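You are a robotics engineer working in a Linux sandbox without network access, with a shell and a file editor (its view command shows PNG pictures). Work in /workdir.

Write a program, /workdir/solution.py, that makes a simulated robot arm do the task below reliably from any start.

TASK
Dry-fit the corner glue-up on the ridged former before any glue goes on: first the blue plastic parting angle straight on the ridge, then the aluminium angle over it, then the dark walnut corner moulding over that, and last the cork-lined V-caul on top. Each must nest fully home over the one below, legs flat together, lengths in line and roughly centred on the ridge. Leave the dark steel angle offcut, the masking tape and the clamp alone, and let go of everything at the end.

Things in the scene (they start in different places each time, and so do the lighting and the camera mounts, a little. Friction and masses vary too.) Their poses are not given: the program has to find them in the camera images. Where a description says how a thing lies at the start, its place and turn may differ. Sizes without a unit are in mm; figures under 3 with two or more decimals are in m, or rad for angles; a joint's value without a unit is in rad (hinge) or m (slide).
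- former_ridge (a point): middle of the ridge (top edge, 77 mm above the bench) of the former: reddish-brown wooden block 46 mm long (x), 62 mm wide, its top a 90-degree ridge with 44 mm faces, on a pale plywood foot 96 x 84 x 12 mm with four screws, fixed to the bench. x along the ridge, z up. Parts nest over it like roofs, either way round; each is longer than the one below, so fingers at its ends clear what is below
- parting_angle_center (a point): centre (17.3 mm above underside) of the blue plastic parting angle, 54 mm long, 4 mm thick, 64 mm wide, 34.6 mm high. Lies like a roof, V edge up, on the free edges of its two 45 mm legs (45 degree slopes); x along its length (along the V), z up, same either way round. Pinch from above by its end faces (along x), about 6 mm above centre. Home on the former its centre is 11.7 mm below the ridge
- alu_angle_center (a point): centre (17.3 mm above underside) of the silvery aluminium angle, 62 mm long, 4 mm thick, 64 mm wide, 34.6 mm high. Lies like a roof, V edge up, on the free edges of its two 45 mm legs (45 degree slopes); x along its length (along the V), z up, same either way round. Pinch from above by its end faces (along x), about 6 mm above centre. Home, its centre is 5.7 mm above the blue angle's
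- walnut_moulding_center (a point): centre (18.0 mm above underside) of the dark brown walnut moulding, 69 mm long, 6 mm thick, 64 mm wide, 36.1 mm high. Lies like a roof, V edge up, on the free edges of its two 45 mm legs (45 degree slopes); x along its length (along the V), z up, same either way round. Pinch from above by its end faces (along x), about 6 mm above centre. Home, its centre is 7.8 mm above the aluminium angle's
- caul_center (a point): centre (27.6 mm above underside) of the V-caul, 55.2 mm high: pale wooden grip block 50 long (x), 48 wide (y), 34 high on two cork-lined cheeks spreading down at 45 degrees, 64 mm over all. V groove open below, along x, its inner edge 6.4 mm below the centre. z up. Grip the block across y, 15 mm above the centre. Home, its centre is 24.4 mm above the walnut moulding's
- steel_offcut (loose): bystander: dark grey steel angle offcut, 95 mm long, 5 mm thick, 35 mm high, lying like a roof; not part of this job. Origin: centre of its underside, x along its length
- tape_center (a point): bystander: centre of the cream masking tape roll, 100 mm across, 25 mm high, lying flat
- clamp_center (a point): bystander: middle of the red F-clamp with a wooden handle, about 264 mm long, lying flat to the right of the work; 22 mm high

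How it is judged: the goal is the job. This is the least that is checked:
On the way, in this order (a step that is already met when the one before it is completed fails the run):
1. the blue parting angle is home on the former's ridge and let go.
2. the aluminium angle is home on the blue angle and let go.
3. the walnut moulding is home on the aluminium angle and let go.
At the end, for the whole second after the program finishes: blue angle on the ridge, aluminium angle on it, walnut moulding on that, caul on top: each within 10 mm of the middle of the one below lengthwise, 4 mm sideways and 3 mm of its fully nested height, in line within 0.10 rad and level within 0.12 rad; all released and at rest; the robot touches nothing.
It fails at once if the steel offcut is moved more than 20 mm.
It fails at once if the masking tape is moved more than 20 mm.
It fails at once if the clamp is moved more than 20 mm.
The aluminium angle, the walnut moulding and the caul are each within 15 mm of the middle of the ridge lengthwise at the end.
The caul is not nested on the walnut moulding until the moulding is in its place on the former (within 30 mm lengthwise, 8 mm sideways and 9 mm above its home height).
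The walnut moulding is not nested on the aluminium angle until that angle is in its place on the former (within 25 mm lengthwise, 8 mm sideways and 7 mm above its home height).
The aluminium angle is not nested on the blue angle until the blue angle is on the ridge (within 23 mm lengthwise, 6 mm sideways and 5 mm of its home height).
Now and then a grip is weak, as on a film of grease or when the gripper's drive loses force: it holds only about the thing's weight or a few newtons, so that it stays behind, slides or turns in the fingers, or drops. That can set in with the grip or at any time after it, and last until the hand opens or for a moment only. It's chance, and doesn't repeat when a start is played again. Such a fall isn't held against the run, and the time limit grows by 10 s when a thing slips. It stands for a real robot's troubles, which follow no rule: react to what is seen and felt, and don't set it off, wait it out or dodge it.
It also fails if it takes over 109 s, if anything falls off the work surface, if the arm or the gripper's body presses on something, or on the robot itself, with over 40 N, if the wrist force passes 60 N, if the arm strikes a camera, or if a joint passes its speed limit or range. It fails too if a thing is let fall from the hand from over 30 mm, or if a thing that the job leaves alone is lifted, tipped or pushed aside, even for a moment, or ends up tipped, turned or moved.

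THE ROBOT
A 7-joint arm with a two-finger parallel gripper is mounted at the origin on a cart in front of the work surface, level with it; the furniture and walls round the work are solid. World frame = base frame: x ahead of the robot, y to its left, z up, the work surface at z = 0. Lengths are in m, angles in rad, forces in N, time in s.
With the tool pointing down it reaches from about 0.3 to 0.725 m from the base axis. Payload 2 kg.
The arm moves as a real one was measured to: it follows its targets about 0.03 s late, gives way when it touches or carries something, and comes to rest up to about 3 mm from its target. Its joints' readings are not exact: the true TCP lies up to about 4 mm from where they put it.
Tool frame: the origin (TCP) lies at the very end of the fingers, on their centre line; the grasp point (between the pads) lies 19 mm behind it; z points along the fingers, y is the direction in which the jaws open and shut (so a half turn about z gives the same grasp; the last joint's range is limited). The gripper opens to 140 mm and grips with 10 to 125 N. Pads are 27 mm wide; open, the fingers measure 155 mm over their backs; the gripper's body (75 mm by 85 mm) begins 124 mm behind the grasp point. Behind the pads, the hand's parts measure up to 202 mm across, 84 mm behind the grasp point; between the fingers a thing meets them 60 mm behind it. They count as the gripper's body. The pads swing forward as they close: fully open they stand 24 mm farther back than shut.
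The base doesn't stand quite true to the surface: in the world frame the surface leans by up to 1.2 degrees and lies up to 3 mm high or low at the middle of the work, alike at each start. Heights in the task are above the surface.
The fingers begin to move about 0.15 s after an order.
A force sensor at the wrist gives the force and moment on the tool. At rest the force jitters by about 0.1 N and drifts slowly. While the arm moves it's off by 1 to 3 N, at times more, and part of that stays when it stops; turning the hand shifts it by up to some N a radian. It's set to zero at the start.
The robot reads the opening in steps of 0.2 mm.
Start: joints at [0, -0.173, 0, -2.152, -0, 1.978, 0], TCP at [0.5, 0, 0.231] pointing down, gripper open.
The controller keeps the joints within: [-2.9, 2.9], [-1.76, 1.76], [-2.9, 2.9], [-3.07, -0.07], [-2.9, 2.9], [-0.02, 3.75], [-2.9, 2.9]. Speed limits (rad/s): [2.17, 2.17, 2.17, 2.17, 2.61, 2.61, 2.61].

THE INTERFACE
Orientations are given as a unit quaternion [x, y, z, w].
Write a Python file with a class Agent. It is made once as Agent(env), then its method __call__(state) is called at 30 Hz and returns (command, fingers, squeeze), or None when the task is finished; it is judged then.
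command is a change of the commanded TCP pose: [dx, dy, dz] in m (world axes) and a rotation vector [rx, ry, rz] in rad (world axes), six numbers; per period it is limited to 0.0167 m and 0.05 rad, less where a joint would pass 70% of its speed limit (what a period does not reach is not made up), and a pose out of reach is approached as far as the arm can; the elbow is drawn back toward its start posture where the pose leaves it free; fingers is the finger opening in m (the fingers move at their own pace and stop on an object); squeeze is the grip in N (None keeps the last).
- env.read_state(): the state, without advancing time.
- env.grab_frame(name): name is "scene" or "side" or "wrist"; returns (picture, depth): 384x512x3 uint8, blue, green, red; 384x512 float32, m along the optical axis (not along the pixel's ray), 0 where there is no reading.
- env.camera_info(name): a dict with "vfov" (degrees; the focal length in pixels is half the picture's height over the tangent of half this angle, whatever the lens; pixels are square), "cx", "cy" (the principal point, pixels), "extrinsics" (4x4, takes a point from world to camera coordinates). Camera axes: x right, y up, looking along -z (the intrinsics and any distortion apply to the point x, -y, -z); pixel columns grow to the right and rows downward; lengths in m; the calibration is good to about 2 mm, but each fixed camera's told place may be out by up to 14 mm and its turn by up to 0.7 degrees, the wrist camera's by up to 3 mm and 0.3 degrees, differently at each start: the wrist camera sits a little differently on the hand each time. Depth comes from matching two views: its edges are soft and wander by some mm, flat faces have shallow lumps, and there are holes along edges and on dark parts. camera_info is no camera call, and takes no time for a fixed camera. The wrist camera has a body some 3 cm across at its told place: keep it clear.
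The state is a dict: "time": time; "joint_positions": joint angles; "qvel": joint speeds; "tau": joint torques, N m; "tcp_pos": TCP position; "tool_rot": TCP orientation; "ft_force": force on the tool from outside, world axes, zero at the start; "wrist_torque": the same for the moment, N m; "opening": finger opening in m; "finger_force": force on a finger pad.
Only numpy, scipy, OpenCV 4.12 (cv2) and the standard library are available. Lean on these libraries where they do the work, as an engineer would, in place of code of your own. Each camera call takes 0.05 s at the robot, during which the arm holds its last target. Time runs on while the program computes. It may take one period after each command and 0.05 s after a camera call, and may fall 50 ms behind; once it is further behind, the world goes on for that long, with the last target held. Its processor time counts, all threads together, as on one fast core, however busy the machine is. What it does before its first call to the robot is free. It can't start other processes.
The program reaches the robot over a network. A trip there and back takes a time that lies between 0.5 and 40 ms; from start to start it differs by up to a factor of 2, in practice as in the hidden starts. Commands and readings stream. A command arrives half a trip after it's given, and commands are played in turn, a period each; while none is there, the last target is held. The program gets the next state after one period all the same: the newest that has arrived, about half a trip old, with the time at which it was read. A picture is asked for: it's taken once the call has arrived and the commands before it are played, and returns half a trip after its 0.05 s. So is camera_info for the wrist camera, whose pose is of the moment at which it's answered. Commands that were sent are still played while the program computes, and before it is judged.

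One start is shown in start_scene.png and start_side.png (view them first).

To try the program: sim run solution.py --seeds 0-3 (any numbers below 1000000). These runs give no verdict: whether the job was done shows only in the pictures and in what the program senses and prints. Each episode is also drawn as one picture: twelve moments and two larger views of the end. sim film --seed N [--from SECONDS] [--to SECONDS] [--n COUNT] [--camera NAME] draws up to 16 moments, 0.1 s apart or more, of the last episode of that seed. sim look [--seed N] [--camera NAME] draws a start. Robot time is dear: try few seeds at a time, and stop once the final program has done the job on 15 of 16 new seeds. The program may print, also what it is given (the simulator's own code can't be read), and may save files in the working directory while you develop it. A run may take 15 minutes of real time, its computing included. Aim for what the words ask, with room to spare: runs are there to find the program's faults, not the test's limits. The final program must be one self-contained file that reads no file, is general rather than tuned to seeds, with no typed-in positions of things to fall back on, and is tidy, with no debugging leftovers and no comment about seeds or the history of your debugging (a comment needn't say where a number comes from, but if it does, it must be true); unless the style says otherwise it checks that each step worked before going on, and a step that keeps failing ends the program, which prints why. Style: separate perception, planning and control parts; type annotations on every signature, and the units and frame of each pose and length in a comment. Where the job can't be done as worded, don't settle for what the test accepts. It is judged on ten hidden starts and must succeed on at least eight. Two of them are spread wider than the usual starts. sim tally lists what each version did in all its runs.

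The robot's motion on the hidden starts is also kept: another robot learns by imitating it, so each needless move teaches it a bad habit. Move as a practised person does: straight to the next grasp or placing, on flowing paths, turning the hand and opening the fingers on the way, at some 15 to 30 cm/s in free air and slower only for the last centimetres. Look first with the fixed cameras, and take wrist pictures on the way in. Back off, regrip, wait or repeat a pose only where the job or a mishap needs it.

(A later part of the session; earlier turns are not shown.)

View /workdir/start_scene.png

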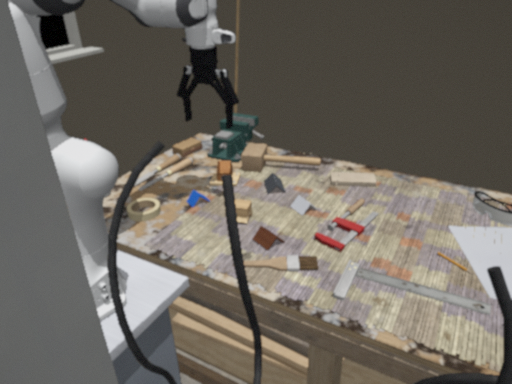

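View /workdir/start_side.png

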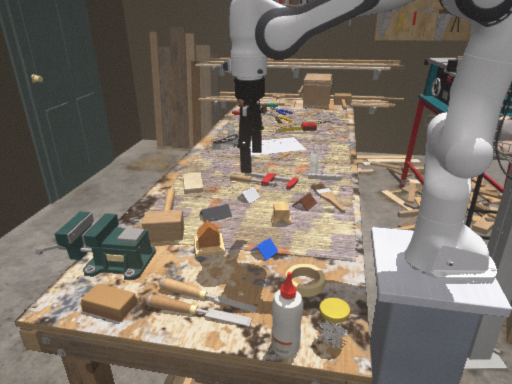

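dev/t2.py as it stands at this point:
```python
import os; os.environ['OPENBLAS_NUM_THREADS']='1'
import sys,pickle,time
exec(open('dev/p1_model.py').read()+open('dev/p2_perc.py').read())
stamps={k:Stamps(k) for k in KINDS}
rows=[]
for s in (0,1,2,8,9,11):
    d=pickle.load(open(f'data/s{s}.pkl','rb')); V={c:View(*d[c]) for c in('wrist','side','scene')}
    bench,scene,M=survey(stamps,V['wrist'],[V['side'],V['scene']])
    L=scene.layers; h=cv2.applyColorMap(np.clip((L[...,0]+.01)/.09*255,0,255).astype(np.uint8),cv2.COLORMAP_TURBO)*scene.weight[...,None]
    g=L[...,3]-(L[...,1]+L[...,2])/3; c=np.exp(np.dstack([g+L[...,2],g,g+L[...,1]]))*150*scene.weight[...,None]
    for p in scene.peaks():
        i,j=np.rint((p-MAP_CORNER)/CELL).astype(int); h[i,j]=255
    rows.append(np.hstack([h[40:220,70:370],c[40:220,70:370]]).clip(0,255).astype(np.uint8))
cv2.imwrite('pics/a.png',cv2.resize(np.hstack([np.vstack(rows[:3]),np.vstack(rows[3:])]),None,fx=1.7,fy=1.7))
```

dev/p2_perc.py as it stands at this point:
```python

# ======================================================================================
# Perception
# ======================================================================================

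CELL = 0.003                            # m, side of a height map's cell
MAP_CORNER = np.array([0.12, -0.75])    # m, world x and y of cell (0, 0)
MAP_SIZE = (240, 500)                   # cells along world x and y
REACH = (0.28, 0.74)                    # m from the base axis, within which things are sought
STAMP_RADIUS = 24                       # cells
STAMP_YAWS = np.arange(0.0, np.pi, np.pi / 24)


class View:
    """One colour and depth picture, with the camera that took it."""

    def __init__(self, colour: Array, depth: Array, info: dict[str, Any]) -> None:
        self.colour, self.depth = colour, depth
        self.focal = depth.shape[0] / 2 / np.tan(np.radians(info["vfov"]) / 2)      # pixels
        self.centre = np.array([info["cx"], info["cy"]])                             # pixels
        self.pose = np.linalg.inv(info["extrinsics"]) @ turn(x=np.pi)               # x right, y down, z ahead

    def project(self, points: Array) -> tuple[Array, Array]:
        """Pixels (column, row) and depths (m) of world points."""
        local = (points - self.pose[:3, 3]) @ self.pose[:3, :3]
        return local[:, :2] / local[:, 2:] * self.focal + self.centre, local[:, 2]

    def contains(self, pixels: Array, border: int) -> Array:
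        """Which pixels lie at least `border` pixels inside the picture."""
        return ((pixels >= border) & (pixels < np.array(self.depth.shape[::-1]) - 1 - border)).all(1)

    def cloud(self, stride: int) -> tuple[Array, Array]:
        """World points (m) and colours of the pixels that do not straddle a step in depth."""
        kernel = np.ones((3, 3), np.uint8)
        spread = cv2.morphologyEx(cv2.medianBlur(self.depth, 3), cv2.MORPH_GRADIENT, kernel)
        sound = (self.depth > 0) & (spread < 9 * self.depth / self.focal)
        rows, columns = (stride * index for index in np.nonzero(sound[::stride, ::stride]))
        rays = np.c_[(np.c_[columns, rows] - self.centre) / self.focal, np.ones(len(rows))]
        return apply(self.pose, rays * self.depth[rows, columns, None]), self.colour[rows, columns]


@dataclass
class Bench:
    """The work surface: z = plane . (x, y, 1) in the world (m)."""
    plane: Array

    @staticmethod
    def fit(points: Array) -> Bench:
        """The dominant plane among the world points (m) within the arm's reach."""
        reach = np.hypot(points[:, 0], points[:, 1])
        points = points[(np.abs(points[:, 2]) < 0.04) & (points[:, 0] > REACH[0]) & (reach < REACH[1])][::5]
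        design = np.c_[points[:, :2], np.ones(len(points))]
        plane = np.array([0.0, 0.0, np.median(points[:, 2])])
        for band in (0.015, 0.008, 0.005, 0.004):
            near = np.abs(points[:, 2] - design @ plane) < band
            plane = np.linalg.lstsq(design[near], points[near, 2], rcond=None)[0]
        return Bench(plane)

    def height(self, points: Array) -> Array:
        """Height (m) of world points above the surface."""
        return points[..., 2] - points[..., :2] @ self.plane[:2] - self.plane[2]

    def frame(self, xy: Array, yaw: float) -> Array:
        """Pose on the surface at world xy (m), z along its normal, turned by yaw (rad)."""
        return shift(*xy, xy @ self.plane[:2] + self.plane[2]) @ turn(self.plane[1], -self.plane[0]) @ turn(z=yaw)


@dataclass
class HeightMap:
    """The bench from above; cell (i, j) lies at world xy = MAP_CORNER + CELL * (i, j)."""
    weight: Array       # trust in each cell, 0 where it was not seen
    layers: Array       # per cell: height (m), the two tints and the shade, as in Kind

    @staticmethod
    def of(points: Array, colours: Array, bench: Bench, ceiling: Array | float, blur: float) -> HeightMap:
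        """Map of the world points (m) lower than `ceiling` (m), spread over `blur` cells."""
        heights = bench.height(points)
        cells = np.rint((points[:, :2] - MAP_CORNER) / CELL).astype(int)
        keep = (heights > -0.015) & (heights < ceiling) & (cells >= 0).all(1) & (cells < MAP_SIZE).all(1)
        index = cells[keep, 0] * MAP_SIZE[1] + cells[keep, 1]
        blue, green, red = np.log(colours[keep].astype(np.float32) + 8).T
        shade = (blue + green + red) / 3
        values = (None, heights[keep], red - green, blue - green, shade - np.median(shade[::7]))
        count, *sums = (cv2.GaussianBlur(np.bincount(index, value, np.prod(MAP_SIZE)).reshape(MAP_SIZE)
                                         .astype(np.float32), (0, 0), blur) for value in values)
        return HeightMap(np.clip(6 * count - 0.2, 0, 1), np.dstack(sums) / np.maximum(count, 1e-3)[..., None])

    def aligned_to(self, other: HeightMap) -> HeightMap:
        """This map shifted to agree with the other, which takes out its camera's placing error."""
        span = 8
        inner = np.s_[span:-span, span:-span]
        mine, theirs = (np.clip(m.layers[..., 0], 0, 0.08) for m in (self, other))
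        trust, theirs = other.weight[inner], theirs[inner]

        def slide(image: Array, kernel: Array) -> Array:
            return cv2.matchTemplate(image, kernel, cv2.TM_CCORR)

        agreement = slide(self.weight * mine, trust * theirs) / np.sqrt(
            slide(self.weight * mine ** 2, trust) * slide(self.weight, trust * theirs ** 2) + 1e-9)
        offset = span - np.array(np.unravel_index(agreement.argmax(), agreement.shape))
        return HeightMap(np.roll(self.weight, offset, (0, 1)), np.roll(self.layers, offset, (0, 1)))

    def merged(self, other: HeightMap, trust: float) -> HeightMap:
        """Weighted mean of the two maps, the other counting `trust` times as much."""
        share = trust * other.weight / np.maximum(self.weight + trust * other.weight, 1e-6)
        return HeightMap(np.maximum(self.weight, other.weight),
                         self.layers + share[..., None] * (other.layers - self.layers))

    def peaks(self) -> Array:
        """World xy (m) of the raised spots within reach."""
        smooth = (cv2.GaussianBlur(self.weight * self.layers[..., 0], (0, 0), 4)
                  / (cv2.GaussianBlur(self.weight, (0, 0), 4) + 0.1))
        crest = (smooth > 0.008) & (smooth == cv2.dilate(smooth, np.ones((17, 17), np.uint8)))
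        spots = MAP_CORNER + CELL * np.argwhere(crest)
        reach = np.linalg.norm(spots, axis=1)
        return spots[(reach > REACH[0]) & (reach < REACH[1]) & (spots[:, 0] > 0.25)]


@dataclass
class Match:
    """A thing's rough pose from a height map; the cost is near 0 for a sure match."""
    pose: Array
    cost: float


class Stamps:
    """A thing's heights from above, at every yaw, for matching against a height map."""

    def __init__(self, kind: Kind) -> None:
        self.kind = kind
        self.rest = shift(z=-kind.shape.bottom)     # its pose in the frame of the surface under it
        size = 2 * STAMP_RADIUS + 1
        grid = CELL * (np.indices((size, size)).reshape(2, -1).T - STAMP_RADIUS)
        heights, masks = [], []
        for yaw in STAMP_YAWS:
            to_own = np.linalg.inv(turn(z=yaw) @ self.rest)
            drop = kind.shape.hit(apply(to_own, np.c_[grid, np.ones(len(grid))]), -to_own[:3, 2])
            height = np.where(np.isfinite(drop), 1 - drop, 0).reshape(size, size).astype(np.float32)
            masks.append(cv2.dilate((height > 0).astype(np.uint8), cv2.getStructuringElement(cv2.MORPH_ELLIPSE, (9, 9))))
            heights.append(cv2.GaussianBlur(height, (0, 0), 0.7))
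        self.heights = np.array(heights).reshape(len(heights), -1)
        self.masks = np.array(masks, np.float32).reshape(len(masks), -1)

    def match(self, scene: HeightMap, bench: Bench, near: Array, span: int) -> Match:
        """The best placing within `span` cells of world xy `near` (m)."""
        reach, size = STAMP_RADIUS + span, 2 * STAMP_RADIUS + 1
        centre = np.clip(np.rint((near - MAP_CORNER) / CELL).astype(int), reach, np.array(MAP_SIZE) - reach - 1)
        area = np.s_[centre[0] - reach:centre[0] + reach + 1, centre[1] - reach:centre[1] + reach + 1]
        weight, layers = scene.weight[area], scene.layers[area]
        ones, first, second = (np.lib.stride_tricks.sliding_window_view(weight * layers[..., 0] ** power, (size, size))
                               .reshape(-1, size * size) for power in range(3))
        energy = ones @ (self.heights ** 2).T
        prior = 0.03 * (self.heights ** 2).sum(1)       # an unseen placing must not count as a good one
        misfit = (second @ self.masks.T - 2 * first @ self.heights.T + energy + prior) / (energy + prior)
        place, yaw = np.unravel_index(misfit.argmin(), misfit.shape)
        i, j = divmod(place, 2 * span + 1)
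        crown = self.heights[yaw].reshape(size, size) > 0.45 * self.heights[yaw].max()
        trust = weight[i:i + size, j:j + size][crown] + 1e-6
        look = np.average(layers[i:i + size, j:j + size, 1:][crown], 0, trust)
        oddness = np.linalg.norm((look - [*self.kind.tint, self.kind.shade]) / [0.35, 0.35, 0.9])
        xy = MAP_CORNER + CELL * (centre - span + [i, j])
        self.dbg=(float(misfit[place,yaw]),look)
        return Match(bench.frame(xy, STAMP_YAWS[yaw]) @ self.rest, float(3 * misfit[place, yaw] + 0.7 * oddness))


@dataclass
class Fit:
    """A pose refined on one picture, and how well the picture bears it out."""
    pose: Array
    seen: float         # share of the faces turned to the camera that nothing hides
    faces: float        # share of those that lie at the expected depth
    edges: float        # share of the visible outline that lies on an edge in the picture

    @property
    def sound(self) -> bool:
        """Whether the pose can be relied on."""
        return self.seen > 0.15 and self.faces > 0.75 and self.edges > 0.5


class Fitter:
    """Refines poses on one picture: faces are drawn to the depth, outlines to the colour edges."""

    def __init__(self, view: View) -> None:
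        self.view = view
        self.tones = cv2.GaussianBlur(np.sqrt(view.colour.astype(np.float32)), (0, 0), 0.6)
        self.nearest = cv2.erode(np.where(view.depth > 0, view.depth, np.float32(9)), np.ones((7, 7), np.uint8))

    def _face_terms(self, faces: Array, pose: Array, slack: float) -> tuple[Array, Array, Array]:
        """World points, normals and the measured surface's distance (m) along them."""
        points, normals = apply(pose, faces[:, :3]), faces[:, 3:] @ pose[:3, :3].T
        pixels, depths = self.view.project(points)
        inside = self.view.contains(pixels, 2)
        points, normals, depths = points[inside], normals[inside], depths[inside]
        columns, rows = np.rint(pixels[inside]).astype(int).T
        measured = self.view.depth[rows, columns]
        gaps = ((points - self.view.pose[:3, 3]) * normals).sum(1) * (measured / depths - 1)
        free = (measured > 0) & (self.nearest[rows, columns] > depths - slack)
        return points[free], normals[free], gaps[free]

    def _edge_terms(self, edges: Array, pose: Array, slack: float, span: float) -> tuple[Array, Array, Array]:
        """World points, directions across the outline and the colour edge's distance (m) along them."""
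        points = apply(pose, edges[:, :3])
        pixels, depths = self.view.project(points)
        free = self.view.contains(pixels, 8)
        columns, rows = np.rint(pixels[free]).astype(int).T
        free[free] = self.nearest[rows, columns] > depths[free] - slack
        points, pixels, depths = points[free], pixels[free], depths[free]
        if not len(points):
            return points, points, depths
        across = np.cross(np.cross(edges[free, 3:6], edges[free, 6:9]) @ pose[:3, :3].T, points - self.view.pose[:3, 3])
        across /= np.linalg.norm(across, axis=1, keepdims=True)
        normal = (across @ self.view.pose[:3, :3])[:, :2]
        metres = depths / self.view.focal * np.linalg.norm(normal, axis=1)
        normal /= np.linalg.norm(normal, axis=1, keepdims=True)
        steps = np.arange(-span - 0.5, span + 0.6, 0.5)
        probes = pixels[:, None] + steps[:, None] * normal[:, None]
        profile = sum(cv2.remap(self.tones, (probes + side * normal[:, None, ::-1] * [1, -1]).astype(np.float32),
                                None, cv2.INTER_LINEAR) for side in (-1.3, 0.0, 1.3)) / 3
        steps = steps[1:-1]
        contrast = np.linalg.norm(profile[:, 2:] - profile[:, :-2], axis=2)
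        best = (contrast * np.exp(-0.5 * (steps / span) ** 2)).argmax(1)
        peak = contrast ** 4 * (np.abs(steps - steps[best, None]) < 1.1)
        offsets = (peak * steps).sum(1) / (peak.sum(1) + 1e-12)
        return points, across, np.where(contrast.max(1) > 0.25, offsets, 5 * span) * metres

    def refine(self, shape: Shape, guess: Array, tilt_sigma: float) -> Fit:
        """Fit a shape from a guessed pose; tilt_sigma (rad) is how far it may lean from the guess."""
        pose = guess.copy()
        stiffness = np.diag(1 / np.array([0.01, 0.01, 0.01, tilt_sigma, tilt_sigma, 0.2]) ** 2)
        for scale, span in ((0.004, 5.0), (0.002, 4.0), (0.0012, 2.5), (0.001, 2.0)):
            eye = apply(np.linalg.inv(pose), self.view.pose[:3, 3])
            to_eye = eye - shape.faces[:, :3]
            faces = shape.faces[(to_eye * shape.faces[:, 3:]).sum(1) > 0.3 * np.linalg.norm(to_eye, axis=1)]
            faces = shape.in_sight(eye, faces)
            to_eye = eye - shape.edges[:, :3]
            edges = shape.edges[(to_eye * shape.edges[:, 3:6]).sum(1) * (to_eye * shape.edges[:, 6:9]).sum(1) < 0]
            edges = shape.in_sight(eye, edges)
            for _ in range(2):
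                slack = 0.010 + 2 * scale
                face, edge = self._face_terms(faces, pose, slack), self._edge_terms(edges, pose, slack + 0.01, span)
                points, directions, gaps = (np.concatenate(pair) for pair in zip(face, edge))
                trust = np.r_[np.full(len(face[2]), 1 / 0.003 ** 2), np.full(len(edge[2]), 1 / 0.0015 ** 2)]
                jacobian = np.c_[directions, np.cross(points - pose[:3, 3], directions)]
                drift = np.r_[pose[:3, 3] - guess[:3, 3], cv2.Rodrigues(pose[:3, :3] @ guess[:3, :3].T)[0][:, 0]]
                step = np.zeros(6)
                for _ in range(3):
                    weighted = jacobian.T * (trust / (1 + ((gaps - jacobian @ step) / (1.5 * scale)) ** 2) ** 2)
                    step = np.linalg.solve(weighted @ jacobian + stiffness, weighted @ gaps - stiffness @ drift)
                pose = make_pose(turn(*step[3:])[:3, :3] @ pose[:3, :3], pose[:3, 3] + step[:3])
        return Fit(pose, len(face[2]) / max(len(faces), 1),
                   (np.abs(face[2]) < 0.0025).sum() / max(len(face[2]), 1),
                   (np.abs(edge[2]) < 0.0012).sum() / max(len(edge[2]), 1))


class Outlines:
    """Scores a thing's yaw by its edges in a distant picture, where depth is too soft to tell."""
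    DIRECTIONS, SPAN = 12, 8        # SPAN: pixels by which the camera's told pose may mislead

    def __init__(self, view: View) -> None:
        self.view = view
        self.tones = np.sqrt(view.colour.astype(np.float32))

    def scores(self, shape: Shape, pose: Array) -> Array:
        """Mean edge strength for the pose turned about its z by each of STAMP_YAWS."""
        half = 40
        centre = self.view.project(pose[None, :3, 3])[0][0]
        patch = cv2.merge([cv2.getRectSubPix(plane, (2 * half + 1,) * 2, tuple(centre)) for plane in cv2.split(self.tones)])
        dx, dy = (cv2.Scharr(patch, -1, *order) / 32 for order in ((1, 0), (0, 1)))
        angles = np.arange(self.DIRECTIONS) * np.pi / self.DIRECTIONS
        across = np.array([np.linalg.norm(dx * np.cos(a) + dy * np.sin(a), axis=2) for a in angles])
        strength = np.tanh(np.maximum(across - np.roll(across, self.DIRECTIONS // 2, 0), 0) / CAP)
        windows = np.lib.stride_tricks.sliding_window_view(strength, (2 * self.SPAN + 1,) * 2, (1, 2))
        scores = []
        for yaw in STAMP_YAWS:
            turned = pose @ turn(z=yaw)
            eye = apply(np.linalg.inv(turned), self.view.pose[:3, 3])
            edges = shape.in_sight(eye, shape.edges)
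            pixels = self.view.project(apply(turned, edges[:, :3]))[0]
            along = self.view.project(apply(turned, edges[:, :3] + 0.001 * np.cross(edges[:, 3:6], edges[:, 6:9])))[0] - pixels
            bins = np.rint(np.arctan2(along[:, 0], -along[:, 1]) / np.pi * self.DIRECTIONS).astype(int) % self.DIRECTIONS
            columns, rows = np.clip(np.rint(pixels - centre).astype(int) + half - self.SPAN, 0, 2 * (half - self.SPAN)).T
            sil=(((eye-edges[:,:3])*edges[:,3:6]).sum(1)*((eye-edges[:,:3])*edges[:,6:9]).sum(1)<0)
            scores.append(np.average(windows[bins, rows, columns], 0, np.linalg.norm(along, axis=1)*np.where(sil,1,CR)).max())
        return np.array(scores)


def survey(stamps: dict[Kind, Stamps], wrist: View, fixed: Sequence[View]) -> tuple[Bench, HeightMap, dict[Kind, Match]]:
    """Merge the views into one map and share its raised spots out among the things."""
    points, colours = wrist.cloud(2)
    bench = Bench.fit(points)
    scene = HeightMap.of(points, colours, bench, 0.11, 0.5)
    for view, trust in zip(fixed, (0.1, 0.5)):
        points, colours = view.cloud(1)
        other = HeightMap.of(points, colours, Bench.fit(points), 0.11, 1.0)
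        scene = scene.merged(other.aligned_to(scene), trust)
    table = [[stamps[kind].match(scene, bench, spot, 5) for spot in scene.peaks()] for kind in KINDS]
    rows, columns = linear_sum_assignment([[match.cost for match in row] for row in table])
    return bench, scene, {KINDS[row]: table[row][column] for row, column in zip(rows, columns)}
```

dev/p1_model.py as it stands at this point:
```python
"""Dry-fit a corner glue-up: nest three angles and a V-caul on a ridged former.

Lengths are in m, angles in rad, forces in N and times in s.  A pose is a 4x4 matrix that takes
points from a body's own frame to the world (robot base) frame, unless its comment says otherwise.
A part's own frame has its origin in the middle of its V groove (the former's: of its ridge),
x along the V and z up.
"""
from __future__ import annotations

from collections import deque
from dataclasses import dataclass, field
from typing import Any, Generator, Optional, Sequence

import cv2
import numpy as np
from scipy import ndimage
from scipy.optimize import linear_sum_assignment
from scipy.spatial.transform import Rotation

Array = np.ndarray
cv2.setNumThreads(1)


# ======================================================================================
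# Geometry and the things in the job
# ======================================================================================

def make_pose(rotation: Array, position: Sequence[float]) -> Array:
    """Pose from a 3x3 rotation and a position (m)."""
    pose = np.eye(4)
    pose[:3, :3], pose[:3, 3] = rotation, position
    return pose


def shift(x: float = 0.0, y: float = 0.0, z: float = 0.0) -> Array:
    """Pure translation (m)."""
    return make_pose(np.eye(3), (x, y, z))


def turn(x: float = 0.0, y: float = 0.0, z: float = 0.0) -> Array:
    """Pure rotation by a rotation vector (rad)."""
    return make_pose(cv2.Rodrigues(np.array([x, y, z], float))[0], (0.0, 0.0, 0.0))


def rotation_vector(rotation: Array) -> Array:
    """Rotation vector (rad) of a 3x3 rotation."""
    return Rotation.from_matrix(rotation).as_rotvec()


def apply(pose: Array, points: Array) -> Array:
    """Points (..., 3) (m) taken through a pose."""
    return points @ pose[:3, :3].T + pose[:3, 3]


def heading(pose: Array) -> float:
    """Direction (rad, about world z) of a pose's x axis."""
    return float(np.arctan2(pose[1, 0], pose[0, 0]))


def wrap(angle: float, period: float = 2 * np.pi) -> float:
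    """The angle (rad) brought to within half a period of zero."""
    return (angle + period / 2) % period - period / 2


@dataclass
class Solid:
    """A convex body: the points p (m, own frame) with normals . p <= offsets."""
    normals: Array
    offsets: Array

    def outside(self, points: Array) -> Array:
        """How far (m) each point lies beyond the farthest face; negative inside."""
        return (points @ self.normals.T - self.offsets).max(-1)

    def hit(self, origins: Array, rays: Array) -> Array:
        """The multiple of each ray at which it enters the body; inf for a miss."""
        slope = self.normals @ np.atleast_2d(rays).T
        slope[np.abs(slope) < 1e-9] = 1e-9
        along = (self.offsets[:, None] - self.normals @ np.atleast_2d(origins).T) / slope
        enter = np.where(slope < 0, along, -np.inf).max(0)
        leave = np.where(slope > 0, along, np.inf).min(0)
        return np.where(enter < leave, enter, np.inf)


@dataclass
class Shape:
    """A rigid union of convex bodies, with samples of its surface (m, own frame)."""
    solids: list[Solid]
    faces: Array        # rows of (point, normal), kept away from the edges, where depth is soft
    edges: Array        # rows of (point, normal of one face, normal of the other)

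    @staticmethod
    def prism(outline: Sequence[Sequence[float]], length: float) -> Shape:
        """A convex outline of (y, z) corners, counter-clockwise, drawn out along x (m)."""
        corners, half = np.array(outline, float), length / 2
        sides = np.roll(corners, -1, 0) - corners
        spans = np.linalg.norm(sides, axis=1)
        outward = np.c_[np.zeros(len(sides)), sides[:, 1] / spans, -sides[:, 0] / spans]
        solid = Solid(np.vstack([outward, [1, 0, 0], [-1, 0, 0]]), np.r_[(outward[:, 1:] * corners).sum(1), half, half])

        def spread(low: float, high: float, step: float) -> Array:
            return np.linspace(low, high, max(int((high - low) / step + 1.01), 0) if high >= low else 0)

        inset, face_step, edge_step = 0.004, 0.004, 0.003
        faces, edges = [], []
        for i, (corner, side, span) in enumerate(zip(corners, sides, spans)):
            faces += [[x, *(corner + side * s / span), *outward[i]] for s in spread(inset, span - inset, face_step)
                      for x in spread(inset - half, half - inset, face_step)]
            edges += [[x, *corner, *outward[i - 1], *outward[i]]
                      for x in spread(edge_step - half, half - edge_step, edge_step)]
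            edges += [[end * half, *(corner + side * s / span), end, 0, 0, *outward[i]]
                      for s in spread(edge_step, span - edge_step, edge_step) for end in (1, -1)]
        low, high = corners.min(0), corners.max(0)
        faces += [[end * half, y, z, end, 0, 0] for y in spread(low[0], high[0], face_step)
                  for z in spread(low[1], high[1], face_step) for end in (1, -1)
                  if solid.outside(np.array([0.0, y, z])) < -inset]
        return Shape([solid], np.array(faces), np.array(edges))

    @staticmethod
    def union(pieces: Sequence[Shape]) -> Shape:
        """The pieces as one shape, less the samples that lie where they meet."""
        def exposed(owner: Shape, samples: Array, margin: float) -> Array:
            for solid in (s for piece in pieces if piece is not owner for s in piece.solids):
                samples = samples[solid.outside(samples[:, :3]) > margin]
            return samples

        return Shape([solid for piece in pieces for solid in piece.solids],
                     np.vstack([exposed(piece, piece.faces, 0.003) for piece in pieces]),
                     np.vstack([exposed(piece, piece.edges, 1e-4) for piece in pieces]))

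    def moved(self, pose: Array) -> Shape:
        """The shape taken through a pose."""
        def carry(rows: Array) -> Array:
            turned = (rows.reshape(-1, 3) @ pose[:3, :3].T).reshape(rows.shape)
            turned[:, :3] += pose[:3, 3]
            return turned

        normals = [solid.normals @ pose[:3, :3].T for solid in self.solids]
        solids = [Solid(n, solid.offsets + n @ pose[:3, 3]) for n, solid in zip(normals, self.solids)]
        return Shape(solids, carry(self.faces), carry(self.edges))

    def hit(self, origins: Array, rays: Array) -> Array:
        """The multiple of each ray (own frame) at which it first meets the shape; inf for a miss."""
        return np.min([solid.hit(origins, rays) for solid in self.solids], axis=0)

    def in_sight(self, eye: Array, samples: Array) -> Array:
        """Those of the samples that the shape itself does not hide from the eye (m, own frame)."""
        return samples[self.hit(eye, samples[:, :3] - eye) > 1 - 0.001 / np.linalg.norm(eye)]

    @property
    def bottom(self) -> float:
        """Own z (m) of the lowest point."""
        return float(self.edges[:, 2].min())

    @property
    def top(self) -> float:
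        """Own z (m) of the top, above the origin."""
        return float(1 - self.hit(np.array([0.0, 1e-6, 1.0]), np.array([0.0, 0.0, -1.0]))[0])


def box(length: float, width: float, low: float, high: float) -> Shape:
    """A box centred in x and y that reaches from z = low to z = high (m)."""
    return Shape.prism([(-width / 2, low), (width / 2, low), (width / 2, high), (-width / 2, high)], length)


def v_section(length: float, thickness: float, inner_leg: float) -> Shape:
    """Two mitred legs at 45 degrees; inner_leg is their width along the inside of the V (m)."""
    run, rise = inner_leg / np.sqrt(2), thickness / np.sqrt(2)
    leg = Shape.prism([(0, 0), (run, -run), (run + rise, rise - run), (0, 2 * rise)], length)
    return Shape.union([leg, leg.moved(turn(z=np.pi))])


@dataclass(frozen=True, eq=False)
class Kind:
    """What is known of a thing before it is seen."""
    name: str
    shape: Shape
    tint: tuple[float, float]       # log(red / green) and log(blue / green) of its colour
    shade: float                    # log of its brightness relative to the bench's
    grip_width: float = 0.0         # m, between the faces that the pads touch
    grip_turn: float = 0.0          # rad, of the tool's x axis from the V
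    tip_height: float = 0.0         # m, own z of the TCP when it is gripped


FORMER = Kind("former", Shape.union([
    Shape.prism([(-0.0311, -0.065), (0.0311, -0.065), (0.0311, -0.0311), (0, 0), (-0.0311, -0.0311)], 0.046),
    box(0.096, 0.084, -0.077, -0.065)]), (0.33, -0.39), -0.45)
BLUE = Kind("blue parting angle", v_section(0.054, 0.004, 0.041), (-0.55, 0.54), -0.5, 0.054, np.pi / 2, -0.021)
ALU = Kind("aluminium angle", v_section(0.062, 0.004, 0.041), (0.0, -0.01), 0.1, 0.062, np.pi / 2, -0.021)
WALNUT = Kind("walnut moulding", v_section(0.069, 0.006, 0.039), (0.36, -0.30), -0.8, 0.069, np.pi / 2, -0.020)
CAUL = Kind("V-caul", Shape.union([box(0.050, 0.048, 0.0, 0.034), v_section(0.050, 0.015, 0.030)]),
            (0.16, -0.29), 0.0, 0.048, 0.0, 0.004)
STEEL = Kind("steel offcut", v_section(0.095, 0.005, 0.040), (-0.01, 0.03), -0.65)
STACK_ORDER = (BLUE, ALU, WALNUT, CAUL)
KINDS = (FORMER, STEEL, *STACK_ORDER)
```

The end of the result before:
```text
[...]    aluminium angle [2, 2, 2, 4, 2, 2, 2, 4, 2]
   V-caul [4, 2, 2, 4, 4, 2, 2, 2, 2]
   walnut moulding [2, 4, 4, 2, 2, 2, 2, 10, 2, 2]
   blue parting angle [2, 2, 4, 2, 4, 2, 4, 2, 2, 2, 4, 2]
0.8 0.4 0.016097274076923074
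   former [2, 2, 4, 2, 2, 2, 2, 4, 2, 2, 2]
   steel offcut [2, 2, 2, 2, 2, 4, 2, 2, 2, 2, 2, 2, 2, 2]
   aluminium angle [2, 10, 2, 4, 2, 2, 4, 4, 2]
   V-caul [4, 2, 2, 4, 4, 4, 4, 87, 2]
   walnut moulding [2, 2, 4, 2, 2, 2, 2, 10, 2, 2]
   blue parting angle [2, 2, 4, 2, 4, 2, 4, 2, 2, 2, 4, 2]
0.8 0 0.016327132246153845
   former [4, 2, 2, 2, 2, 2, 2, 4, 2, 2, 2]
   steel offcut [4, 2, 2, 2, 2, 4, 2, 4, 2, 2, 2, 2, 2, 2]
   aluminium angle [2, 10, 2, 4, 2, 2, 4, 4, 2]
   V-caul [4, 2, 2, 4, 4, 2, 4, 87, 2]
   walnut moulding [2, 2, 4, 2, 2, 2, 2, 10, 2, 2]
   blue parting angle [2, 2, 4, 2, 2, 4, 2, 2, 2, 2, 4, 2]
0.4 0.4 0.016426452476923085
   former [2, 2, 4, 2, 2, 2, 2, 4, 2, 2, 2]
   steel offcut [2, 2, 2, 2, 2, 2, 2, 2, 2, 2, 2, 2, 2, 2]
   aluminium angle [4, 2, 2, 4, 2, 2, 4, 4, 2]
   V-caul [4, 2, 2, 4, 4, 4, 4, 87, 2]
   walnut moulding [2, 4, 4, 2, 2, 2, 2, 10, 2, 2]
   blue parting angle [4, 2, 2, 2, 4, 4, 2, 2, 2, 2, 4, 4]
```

```bash
cd /workdir; python3 - <<'E'
p=open('dev/p2_perc.py').read()
p=p.replace("/ CAP)",")").replace("*np.where(sil,1,CR)","")
p='\n'.join(l for l in p.split('\n') if 'sil=' not in l and 'self.dbg' not in l)
p=p[:p.index('def survey(')]+'''class Scene:
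    """What is known of the bench and of the things on it."""

    def __init__(self) -> None:
        self.stamps = {kind: Stamps(kind) for kind in KINDS}
        self.bench = Bench(np.zeros(3))
        self.poses: dict[Kind, Array] = {}      # world poses of the former and the loose things
        self.nested: dict[Kind, Array] = {}     # poses of the parts that are home, in the former's frame
        self.stack = FORMER.shape               # the former with those parts, in its frame

    def home(self) -> Array:
        """World pose in which the next part is home: on the top ridge, centred on the top part."""
        if not self.nested:
            return self.poses[FORMER]
        top = list(self.nested.values())[-1]
        return self.poses[FORMER] @ shift(top[0, 3], 0.0, sum(kind.shape.top for kind in self.nested))

    def add_to_stack(self, kind: Kind) -> None:
        """Record that the part is home."""
        along = (np.linalg.inv(self.poses[FORMER]) @ self.poses.pop(kind))[0, 3]
        self.nested[kind] = shift(along, 0.0, sum(below.shape.top for below in self.nested))
        self.stack = Shape.union([self.stack, kind.shape.moved(self.nested[kind])])

    def _map(self, wrist: View, fixed: Sequence[View], ceiling: float) -> HeightMap:
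        points, colours = wrist.cloud(2)
        merged = HeightMap.of(points, colours, self.bench, ceiling, 0.5)
        for view, trust in zip(fixed, (0.1, 0.5)):
            points, colours = view.cloud(1)
            merged = merged.merged(HeightMap.of(points, colours, Bench.fit(points), ceiling, 1.0).aligned_to(merged), trust)
        return merged

    def survey(self, kinds: Sequence[Kind], wrist: View, fixed: Sequence[View], ceiling: float) -> None:
        """Find the things anywhere within reach; the hand is higher than `ceiling` (m above the bench)."""
        if not self.poses:
            self.bench = Bench.fit(wrist.cloud(2)[0])
        heights = self._map(wrist, fixed, ceiling)
        taken = [pose[:2, 3] for kind, pose in self.poses.items() if kind not in kinds]
        spots = [spot for spot in heights.peaks() if all(np.linalg.norm(spot - xy) > 0.03 for xy in taken)]
        if len(spots) < len(kinds):
            raise GiveUp("too few things stand out from the bench")
        table = [[self.stamps[kind].match(heights, self.bench, spot, 5) for spot in spots] for kind in kinds]
        outlines, fitter = [Outlines(view) for view in fixed], Fitter(wrist)
        for row, column in zip(*linear_sum_assignment([[match.cost for match in row] for row in table])):
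            kind, pose = kinds[row], table[row][column].pose
            scores = sum(outline.scores(kind.shape, pose) for outline in outlines)
            self.poses[kind] = pose @ turn(z=STAMP_YAWS[scores.argmax()])
            fit = fitter.refine(kind.shape, self.poses[kind], 0.02)
            if fit.sound and fit.seen > 0.5:
                self.poses[kind] = fit.pose

    def measure_loose(self, kind: Kind, view: View, ceiling: float) -> bool:
        """Measure a part in a wrist picture taken above it; the fingers are higher than `ceiling` (m)."""
        fitter, expected = Fitter(view), self.poses[kind]
        fit = fitter.refine(kind.shape, expected, 0.1)
        if not fit.close or kind is CAUL:
            rough = self.stamps[kind].match(self._map(view, (), ceiling), self.bench, expected[:2, 3], 9).pose
            others = [fitter.refine(kind.shape, rough @ turn(z=yaw), 0.1) for yaw in (0.0, np.pi / 2)]
            fit = max(fit, *others, key=Fit.merit)
        if fit.sound:
            self.poses[kind] = fit.pose
        return fit.sound

    def measure_stack(self, fitter: Fitter) -> bool:
        """Measure the former, with what is on it, in a wrist picture."""
        expected = self.poses[FORMER]
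        fit = fitter.best(self.stack, [expected, *(expected @ shift(x, y) for x in (-0.006, 0.006) for y in (-0.006, 0.006))], 0.01)
        if fit.sound:
            self.poses[FORMER] = fit.pose
        return fit.sound
'''
p=p.replace('''and self.edges > 0.5

''','''and self.edges > 0.5

    @property
    def close(self) -> bool:
        """Whether the fit is so good that no other guess need be tried."""
        return self.sound and self.faces > 0.9 and self.edges > 0.75

    def merit(self) -> float:
        """A figure by which to rank fits."""
        return self.sound + self.faces + self.edges + 0.3 * self.seen

''')
p=p.replace('''class Outlines:''','''@@    def best(self, shape: Shape, guesses: Sequence[Array], tilt_sigma: float) -> Fit:
        """The first close fit from the guessed poses, or else the best."""
        fits = []
        for guess in guesses:
            fits.append(self.refine(shape, guess, tilt_sigma))
            if fits[-1].close:
                return fits[-1]
        return max(fits, key=Fit.merit)


class Outlines:''').replace('\n\n\n@@','\n\n')
open('dev/p2_perc.py','w').write(p)
m=open('dev/p1_model.py').read()
m=m.replace('''cv2.setNumThreads(1)
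''','''cv2.setNumThreads(1)


class Mishap(Exception):
    """A step went wrong and may be tried again."""


class GiveUp(Exception):
    """The job cannot go on."""
''')
open('dev/p1_model.py','w').write(m)
E
cat > dev/p3_plan.py <<'E'


# ======================================================================================
# Planning
# ======================================================================================
# A waypoint is six numbers in the world frame: the TCP's x, y, z (m), the tool's lean from
# straight down about x and y (rad) and its yaw (rad), which is not wrapped.

PERIOD = 1 / 30
SPEED, ACCELERATION = 0.28, 1.3             # m/s and m/s2 in free air
TURN_SPEED, TURN_ACCELERATION = 1.25, 5.0   # rad/s and rad/s2
WRIST_RANGE = 2.6                           # rad, of the tool's yaw from the arm's direction
CLUTTER_HEIGHT = 0.04                       # m above the bench, of low things that are not tracked
HAND_RADIUS = 0.062                         # m, round the TCP, of the fingertips or what they hold
FINGER_GAP = 0.013                          # m, between each pad and the part before a grip
POINT_DOWN = turn(x=np.pi)


def tool_pose(waypoint: Array) -> Array:
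    """World pose of the tool at a waypoint."""
    return shift(*waypoint[:3]) @ turn(*waypoint[3:5]) @ turn(z=waypoint[5]) @ POINT_DOWN


def waypoint_of(tool: Array, near_yaw: float) -> Array:
    """The waypoint of a world pose of the tool, its yaw within half a turn of near_yaw (rad)."""
    up = -tool[:3, 2]
    lean = np.array([-up[1], up[0]]) / np.sinc(np.arccos(np.clip(up[2], -1, 1)) / np.pi)
    yaw = heading(turn(*-lean) @ tool)
    return np.r_[tool[:3, 3], lean, near_yaw + wrap(yaw - near_yaw)]


def raised(waypoint: Array, height: float) -> Array:
    """The waypoint moved up by `height` (m)."""
    return waypoint + [0, 0, height, 0, 0, 0]


def grip_pose(kind: Kind) -> Array:
    """Pose of the tool in the frame of the part that it grips."""
    return shift(z=kind.tip_height) @ turn(z=kind.grip_turn) @ POINT_DOWN


def ways_round(tool: Array) -> list[Array]:
    """Waypoints for a world pose of the tool and for its half turns, as far as the wrist allows."""
    bearing = np.arctan2(tool[1, 3], tool[0, 3])
    ways = [waypoint_of(tool @ turn(z=yaw), bearing) for yaw in (0.0, np.pi)]
    return [way for way in ways if abs(way[5] - bearing) < WRIST_RANGE]


def nearest_way(tool: Array, yaw: float) -> Array:
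    """The way round for a world pose of the tool that is the least turn from `yaw` (rad)."""
    return min(ways_round(tool), key=lambda way: abs(way[5] - yaw))


def plan_grip(kind: Kind, part: Array, home: Array, yaw: float) -> Array:
    """Waypoint that grips the part with the least turning from `yaw` (rad) to there and on to home."""
    def turning(way: Array) -> float:
        return abs(way[5] - yaw) + abs(nearest_way(home @ grip_pose(kind), way[5])[5] - way[5])

    return min(ways_round(part @ grip_pose(kind)), key=turning)


@dataclass
class Stroke:
    """A smooth change of waypoint from rest to rest.  Strokes that overlap add up to a curve."""
    change: Array
    start: float        # s from now
    duration: float     # s
    ramp: float         # s spent on speeding up, and again on slowing down

    @staticmethod
    def of(change: Array, speed: float = SPEED, start: float = 0.0, swing: float = 0.0) -> Stroke:
        """The quickest stroke within the limits; the arm's swing about its base (rad) loads the wrist too."""
        length = np.linalg.norm(change[:3])
        angle = max(np.linalg.norm(change[3:]), 0.8 * abs(change[5] - swing))
        cruise = max(length / speed, angle / TURN_SPEED)
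        effort = np.pi / 2 * max(length / ACCELERATION, angle / TURN_ACCELERATION)
        cruise = max(cruise, np.sqrt(effort), 0.05)
        ramp = min(max(effort / cruise, 0.15), cruise)
        return Stroke(change, start, cruise + ramp, ramp)

    @property
    def end(self) -> float:
        """Time (s from now) at which it is over."""
        return self.start + self.duration

    def progress(self, time: Array | float) -> Array:
        """Share of the change that is made by a time (s from now)."""
        def run_up(t: Array) -> Array:
            within = np.clip(t, 0, self.ramp)
            return (within - self.ramp / np.pi * np.sin(np.pi * within / self.ramp)) / 2 + np.maximum(t - self.ramp, 0)

        cruise, elapsed = self.duration - self.ramp, time - self.start
        return (run_up(elapsed) - run_up(elapsed - cruise)) / cruise


def floor_height(scene: Scene, xy: Array, carried: Optional[Kind]) -> Array:
    """World z (m) that the lowest point of the hand and its load must stay above at each world xy (m)."""
    floor = np.c_[xy, np.ones(len(xy))] @ scene.bench.plane + CLUTTER_HEIGHT
    for kind, pose in scene.poses.items():
        if kind is not carried:
            near = np.linalg.norm(xy - pose[:2, 3], axis=1) < HAND_RADIUS + 0.05
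            top = pose[2, 3] + (scene.stack if kind is FORMER else kind.shape).top
            floor[near] = np.maximum(floor[near], top + 0.006)
    return floor


def plan_travel(scene: Scene, start: Array, goal: Array, carried: Optional[Kind], hang: float) -> list[Stroke]:
    """One arc between waypoints, over what is in the way; the load reaches `hang` (m) below the TCP."""
    level = (goal - start) * [1, 1, 0, 1, 1, 1]
    across = Stroke.of(level, swing=np.arctan2(goal[1], goal[0]) - np.arctan2(start[1], start[0]))
    times = np.arange(0, across.duration + PERIOD, PERIOD)
    share = across.progress(times)
    floor = floor_height(scene, start[:2] + share[:, None] * level[:2], carried) + hang
    sweep = np.linalg.norm(level[:2]) + HAND_RADIUS * abs(level[5])
    under_way = (share * sweep > 0.003) & ((1 - share) * sweep > 0.003)
    crest = max(start[2], goal[2], floor[under_way].max(initial=0.0) + 0.014)
    up, down = (Stroke.of(raised(np.zeros(6), rise)) for rise in (crest - start[2], goal[2] - crest))
    while ((start[2] + up.change[2] * up.progress(times + across.start) < floor) & under_way).any():
        across.start += PERIOD
    down.duration = max(down.duration, 0.8 * across.duration - up.duration / 2)
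    down.ramp, down.start = max(down.ramp, down.duration / 2), max(across.end - down.duration, 0.0)
    times += across.start
    while ((start[2] + up.change[2] * up.progress(times) + down.change[2] * down.progress(times) < floor) & under_way).any():
        down.start += PERIOD
    return [up, across, down]


def plan_descent(start: Array, goal: Array, free: float) -> list[Stroke]:
    """Down to a waypoint, lining up within the first `free` (m) of the way."""
    across = Stroke.of((goal - start) * [1, 1, 0, 1, 1, 1])
    down = Stroke.of(raised(np.zeros(6), goal[2] - start[2]), speed=0.16)
    while -down.change[2] * down.progress(across.end - 0.08) > max(free, 0.001):
        down.start += PERIOD
    return [across, down]


def misplacement(part: Array, home: Array) -> Optional[str]:
    """What keeps a part's world pose from being home, if anything."""
    relative = np.linalg.inv(home) @ part
    for what, amount, limit in (("lengthwise", relative[0, 3], 0.005), ("sideways", relative[1, 3], 0.0025),
                                ("in height", relative[2, 3], 0.002), ("in line", wrap(heading(relative), np.pi), 0.06),
                                ("in level", np.arccos(min(relative[2, 2], 1.0)), 0.07)):
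        if abs(amount) > limit:
            return f"off {what} by {amount:.4f}"
    return None
E
cat > dev/p4_ctl.py <<'E'


# ======================================================================================
# Control
# ======================================================================================

Command = tuple[Array, float, float]        # change of the commanded pose, finger opening, squeeze
Steps = Generator[Command, None, Any]
SQUEEZE = 40.0                              # N
BUMP_FORCE = 14.0                           # N, that stops a move
SEAT_FORCE = 5.0                            # N, with which a part is pressed home
SEAT_SPEED = 0.02                           # m/s
MAX_ATTEMPTS = 5


class Arm:
    """Plays strokes, trims out the arm's steady error and watches the force and the grip."""
    LAG = 3     # periods from a command to the state that shows it

    def __init__(self, state: dict[str, Any]) -> None:
        self.state = state
        self.target = waypoint_of(self.tool, 0.0)       # the waypoint to be at now
        self.commanded = self.target.copy()
        self.trim = np.zeros(6)
        self.history = deque([self.target] * (self.LAG + 1), self.LAG + 1)
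        self.strokes: list[Stroke] = []
        self.fingers = state["opening"]                 # m, as ordered
        self.load: Optional[Kind] = None

    @property
    def tool(self) -> Array:
        """World pose of the tool, as read."""
        return make_pose(Rotation.from_quat(self.state["tool_rot"]).as_matrix(), self.state["tcp_pos"])

    @property
    def force(self) -> Array:
        """Force on the tool (N, world axes)."""
        return np.array(self.state["ft_force"])

    @property
    def time_left(self) -> float:
        """Time (s) until the strokes under way are over."""
        return max((stroke.end for stroke in self.strokes), default=0.0)

    def halt(self, within: float) -> None:
        """Drop the strokes and brake to rest in a time (s)."""
        step = self.history[-1] - self.history[-2]
        self.strokes = [Stroke(step * within / PERIOD, -within, 2 * within, within)] if within else []

    def step(self) -> Steps:
        """Play one period.  Raises Mishap if the load has gone from the fingers."""
        for stroke in self.strokes:
            self.target = self.target + stroke.change * (stroke.progress(PERIOD) - stroke.progress(0.0))
            stroke.start -= PERIOD
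        self.strokes = [stroke for stroke in self.strokes if stroke.end > 0]
        self.history.append(self.target)
        pace = np.abs(self.history[-1] - self.history[0]) / (self.LAG * PERIOD) / np.repeat([0.03, 0.15], 3)
        error = self.history[0] - waypoint_of(self.tool, self.target[5])
        if not self.touching:
            self.trim += 0.15 * error / (1 + pace ** 2)
        wanted = self.target + self.trim
        move = wanted[:3] - self.commanded[:3]
        rotation = rotation_vector(tool_pose(wanted)[:3, :3] @ tool_pose(self.commanded)[:3, :3].T)
        self.commanded = wanted
        yield np.r_[move, rotation], self.fingers, SQUEEZE
        if self.load is not None and self.state["opening"] < self.load.grip_width - 0.004:
            self.load = None
            raise Mishap("it slipped from the fingers")

    touching = False

    def play(self, strokes: Sequence[Stroke] = (), until: float = 0.0) -> Steps:
        """Play strokes until `until` (s) of them are left.  Raises Mishap on a bump."""
        self.strokes += strokes
        calm = self.force
        while self.time_left > until:
            yield from self.step()
            if np.linalg.norm(self.force - calm) > BUMP_FORCE and not self.touching:
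                self.halt(0.0)
                raise Mishap("the hand bumped into something")
            self.touching = False

    def wait(self, periods: int) -> Steps:
        """Let some periods pass."""
        for _ in range(periods):
            yield from self.step()

    def grip(self, kind: Kind) -> Steps:
        """Close on a part and check its width."""
        self.fingers = kind.grip_width - 0.012
        yield from self.play()
        self.touching = True
        last = np.inf
        for _ in range(40):
            yield from self.step()
            opening = self.state["opening"]
            if opening < self.fingers + 0.003 or (abs(opening - last) < 0.0005 and self.state["finger_force"] > SQUEEZE / 2):
                break
            last = opening
        if abs(opening - kind.grip_width) > 0.003:
            raise Mishap(f"the fingers closed to {opening * 1000:.0f} mm")
        self.load = kind

    def release(self, opening: float) -> Steps:
        """Open the fingers towards `opening` (m) until they are clear of the part."""
        self.load, self.fingers = None, opening
        for _ in range(40):
            if self.state["opening"] > opening - FINGER_GAP:
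                return
            yield from self.step()
        raise GiveUp("the fingers do not open")

    def seat(self, depth: float) -> Steps:
        """Creep down by at most `depth` (m) past the strokes under way, until the load bears."""
        recent = deque([self.force], 6)
        self.strokes.append(Stroke.of(raised(np.zeros(6), -depth), SEAT_SPEED, max(self.time_left - 0.2, 0.0)))
        calm = self.force
        while self.time_left > 0:
            yield from self.step()
            push = self.force - calm
            self.touching = self.touching or push[2] > SEAT_FORCE / 2
            if push[2] > SEAT_FORCE:
                break
        self.halt(0.0)
        self.touching = True


class Job:
    """The order of work: fetch each part, nest it, check it, and mend what goes wrong."""

    def __init__(self, env: Any, scene: Scene, arm: Arm) -> None:
        self.env, self.scene, self.arm = env, scene, arm

    def run(self) -> Steps:
        """Do the whole job."""
        self._survey(KINDS)
        for kind in STACK_ORDER:
            yield from self._fetch(kind)
            yield from self._nest(kind)
        yield from self.arm.play([Stroke.of(raised(np.zeros(6), 0.07))])

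    def _picture(self, camera: str) -> View:
        colour, depth = self.env.grab_frame(camera)
        return View(colour, depth, self.env.camera_info(camera))

    def _ceiling(self) -> float:
        return float(self.scene.bench.height(self.arm.tool[:3, 3])) - 0.003

    def _survey(self, kinds: Sequence[Kind]) -> None:
        fixed = [self._picture(camera) for camera in ("side", "scene")]
        self.scene.survey(kinds, self._picture("wrist"), fixed, min(self._ceiling(), 0.11))

    def _fetch(self, kind: Kind) -> Steps:
        arm, scene = self.arm, self.scene
        grip = plan_grip(kind, scene.poses[kind], scene.home(), arm.target[5])
        above = grip.copy()
        above[2] = max(scene.poses[kind][2, 3] + kind.shape.top + 0.04, floor_height(scene, grip[None, :2], None)[0] + 0.014)
        arm.fingers = kind.grip_width + 2 * FINGER_GAP
        yield from arm.play(plan_travel(scene, arm.target, above, None, 0.0))
        if not scene.measure_loose(kind, self._picture("wrist"), self._ceiling()):
            raise Mishap("it is not where it was expected")
        grip = nearest_way(scene.poses[kind] @ grip_pose(kind), arm.target[5])
        free = arm.target[2] - scene.poses[kind][2, 3] - kind.shape.top - 0.005
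        yield from arm.play(plan_descent(arm.target, grip, free), until=0.15)
        yield from arm.grip(kind)

    def _nest(self, kind: Kind) -> Steps:
        arm, scene = self.arm, self.scene
        hang = kind.tip_height - kind.shape.bottom
        above = nearest_way(scene.home() @ grip_pose(kind), arm.target[5])
        above[2] = scene.home()[2, 3] + hang + 0.022
        yield from arm.play(plan_travel(scene, arm.target, above, kind, hang))
        view = self._picture("wrist")
        tool = view.pose @ self.camera_to_tool
        fitter = Fitter(view)
        held = fitter.best(kind.shape, [tool @ np.linalg.inv(grip_pose(kind))], 0.3)
        if not held.sound or not scene.measure_stack(fitter):
            raise Mishap("cannot see")
        goal = min((waypoint_of(scene.home() @ turn(z=yaw) @ np.linalg.inv(held.pose) @ tool, arm.target[5]) for yaw in (0.0, np.pi)),
                   key=lambda way: abs(way[5] - arm.target[5]))
        print('held',(np.linalg.inv(tool)@held.pose)[:3,3].round(4),'goal',goal.round(4),'corr',(goal-arm.target).round(4))
        yield from arm.play(plan_descent(arm.target, raised(goal, 0.005), 0.025), until=0.3)
        yield from arm.seat(0.009)
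        print('seat',arm.state['time'],(waypoint_of(arm.tool,goal[5])-goal).round(4),arm.force.round(1))
        yield from arm.release(kind.grip_width + 2 * FINGER_GAP)
        fit = Fitter(self._picture("wrist")).best(kind.shape, [scene.home()], 0.2)
        rel=np.linalg.inv(scene.home())@fit.pose
        print('placed',rel[:3,3].round(4),rotation_vector(rel[:3,:3]).round(3),misplacement(fit.pose,scene.home()))
        scene.poses[kind] = fit.pose
        scene.add_to_stack(kind)


class Agent:
    """Plays the job, one command per call."""

    def __init__(self, env: Any) -> None:
        self.env, self.scene = env, Scene()
        self.arm: Optional[Arm] = None
        self.steps: Optional[Steps] = None

    def __call__(self, state: dict[str, Any]) -> Optional[Command]:
        if self.arm is None:
            self.arm = Arm(state)
            job = Job(self.env, self.scene, self.arm)
            job.camera_to_tool = np.linalg.inv(job._picture("wrist").pose) @ self.arm.tool
            self.steps = job.run()
        self.arm.state = state
        try:
            return next(self.steps, None)
        except (GiveUp, Mishap) as reason:
            print(f"Stopped: {reason}.")
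            return None
E
cat > dev/hooks.py <<'E'

import pickle as _pk, time as _tm
_Agent=Agent; LOG={'ticks':[],'pics':[],'fits':[]}
class _Env:
    def __init__(s,e): s.e=e
    def read_state(s): return s.e.read_state()
    def camera_info(s,n):
        i=s.e.camera_info(n); LOG['pics'][-1]['info']=i; LOG['pics'][-1]['st2']=s.e.read_state(); return i
    def grab_frame(s,n):
        a=s.e.read_state(); r=s.e.grab_frame(n); LOG['pics'].append({'n':n,'im':r[0],'dp':r[1],'st0':a,'st1':s.e.read_state()}); return r
_ref=Fitter.refine
def _refine(s,shape,guess,ts):
    f=_ref(s,shape,guess,ts); nm=[k.name for k in KINDS if k.shape is shape]
    LOG['fits'].append((len(LOG['pics'])-1,nm[0] if nm else 'stack',guess,f.pose,f.seen,f.faces,f.edges,shape.edges,[(x.normals,x.offsets) for x in shape.solids])); return f
Fitter.refine=_refine
class Agent(_Agent):
    def __init__(s,env): super().__init__(_Env(env))
    def __call__(s,st):
        t=_tm.process_time()
        try: r=super().__call__(st)
        except Exception:
            import traceback; print(traceback.format_exc()); r=None
        if r is not None: r=FAULT(s,st,r)
        LOG['ticks'].append(dict(st,target=s.arm.target.copy(),trim=s.arm.trim.copy(),fingers=s.arm.fingers,cpu=_tm.process_time()-t))
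        if r is None or st['time']>105:
            k='%d'%(abs([p for p in LOG['pics'] if p['n']=='scene'][0]['info']['extrinsics'][0,3])*1e7); print('ID',k)
            _pk.dump(LOG,open(f'/workdir/data/r{k}.pkl','wb')); return None
        return r
def FAULT(s,st,r): return r
E
cat > dev/go.sh <<'E'
cd /workdir; cat dev/p1_model.py dev/p2_perc.py dev/p3_plan.py dev/p4_ctl.py > solution.py; cat solution.py dev/hooks.py $2 > dev/logged.py
sim run dev/logged.py --seeds $1 > /tmp/o; cat /tmp/o; cat /tmp/o | awk '/^seed/{s=$2;sub(":","",s)} / ID /{print "mv data/r"$2".pkl data/run"s".pkl"}' | sh
E
sh dev/go.sh 0; ls pics
```

```text
seed 0: ran (22.95 s, 0.33 s of it while the program computed)
  peaks (forces smoothed over 0.04 s; joint_speed as a share of its limit): {'wrist_N': 20.29, 'joint_speed': 0.56}
  printed:
    held [-0.0032  0.0005 -0.0146] goal [ 0.6364  0.0417  0.0601  0.0359  0.0326 -0.5702] corr [ 0.0004 -0.0066 -0.0439  0.03    0.0535  0.0295]
    seat 5.5417 [ 0.0035 -0.0042  0.0076  0.0019  0.0039 -0.0028] [-4.1 -6.  22.3]
    placed [ 0.0011  0.0023 -0.0005] [0.073 0.033 0.023] off in level by 0.0798
    held [-0.0017  0.0002 -0.0201] goal [ 0.6371  0.0464  0.0608 -0.0202 -0.0319 -0.5801] corr [ 0.0022  0.0029 -0.0497 -0.0195 -0.0119 -0.0051]
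    seat 10.6833 [-0.0017  0.0003  0.0105 -0.0004  0.0047  0.0003] [-1.1  3.5 11.8]
    placed [0.0001 0.001  0.0005] [0.027 0.023 0.023] None
    held [-0.0015  0.0002 -0.0191] goal [ 0.6364  0.0438  0.0671 -0.0058 -0.0219 -0.5738] corr [ 0.0011 -0.0037 -0.0489  0.0042 -0.0012  0.0041]
    seat 16.7167 [-0.0007  0.0018 -0.0003  0.004   0.0031 -0.0005] [-6.7  2.4 14.7]
    placed [-0.0001  0.0019 -0.0013] [0.05  0.01  0.008] None
    held [0.0012 0.0008 0.0079] goal [ 0.6285  0.0464  0.1006 -0.038  -0.0199 -2.1395] corr [-0.0058  0.0017 -0.0413 -0.0234  0.0011  0.0018]
    seat 20.7583 [ 0.0029 -0.001   0.0018 -0.0013 -0.0085 -0.0021] [-17.3   8.7  40. ]
    placed [ 0.0001 -0.0018  0.0012] [ 0.023  0.039 -0.001] None
    ID 4045889
seed 0 drawn, picture: /workdir/pics/film_15_0.png
1 run
a.png
b.png
film_15_0.png
v_scene.png
v_side.png
v_wrist.png
```

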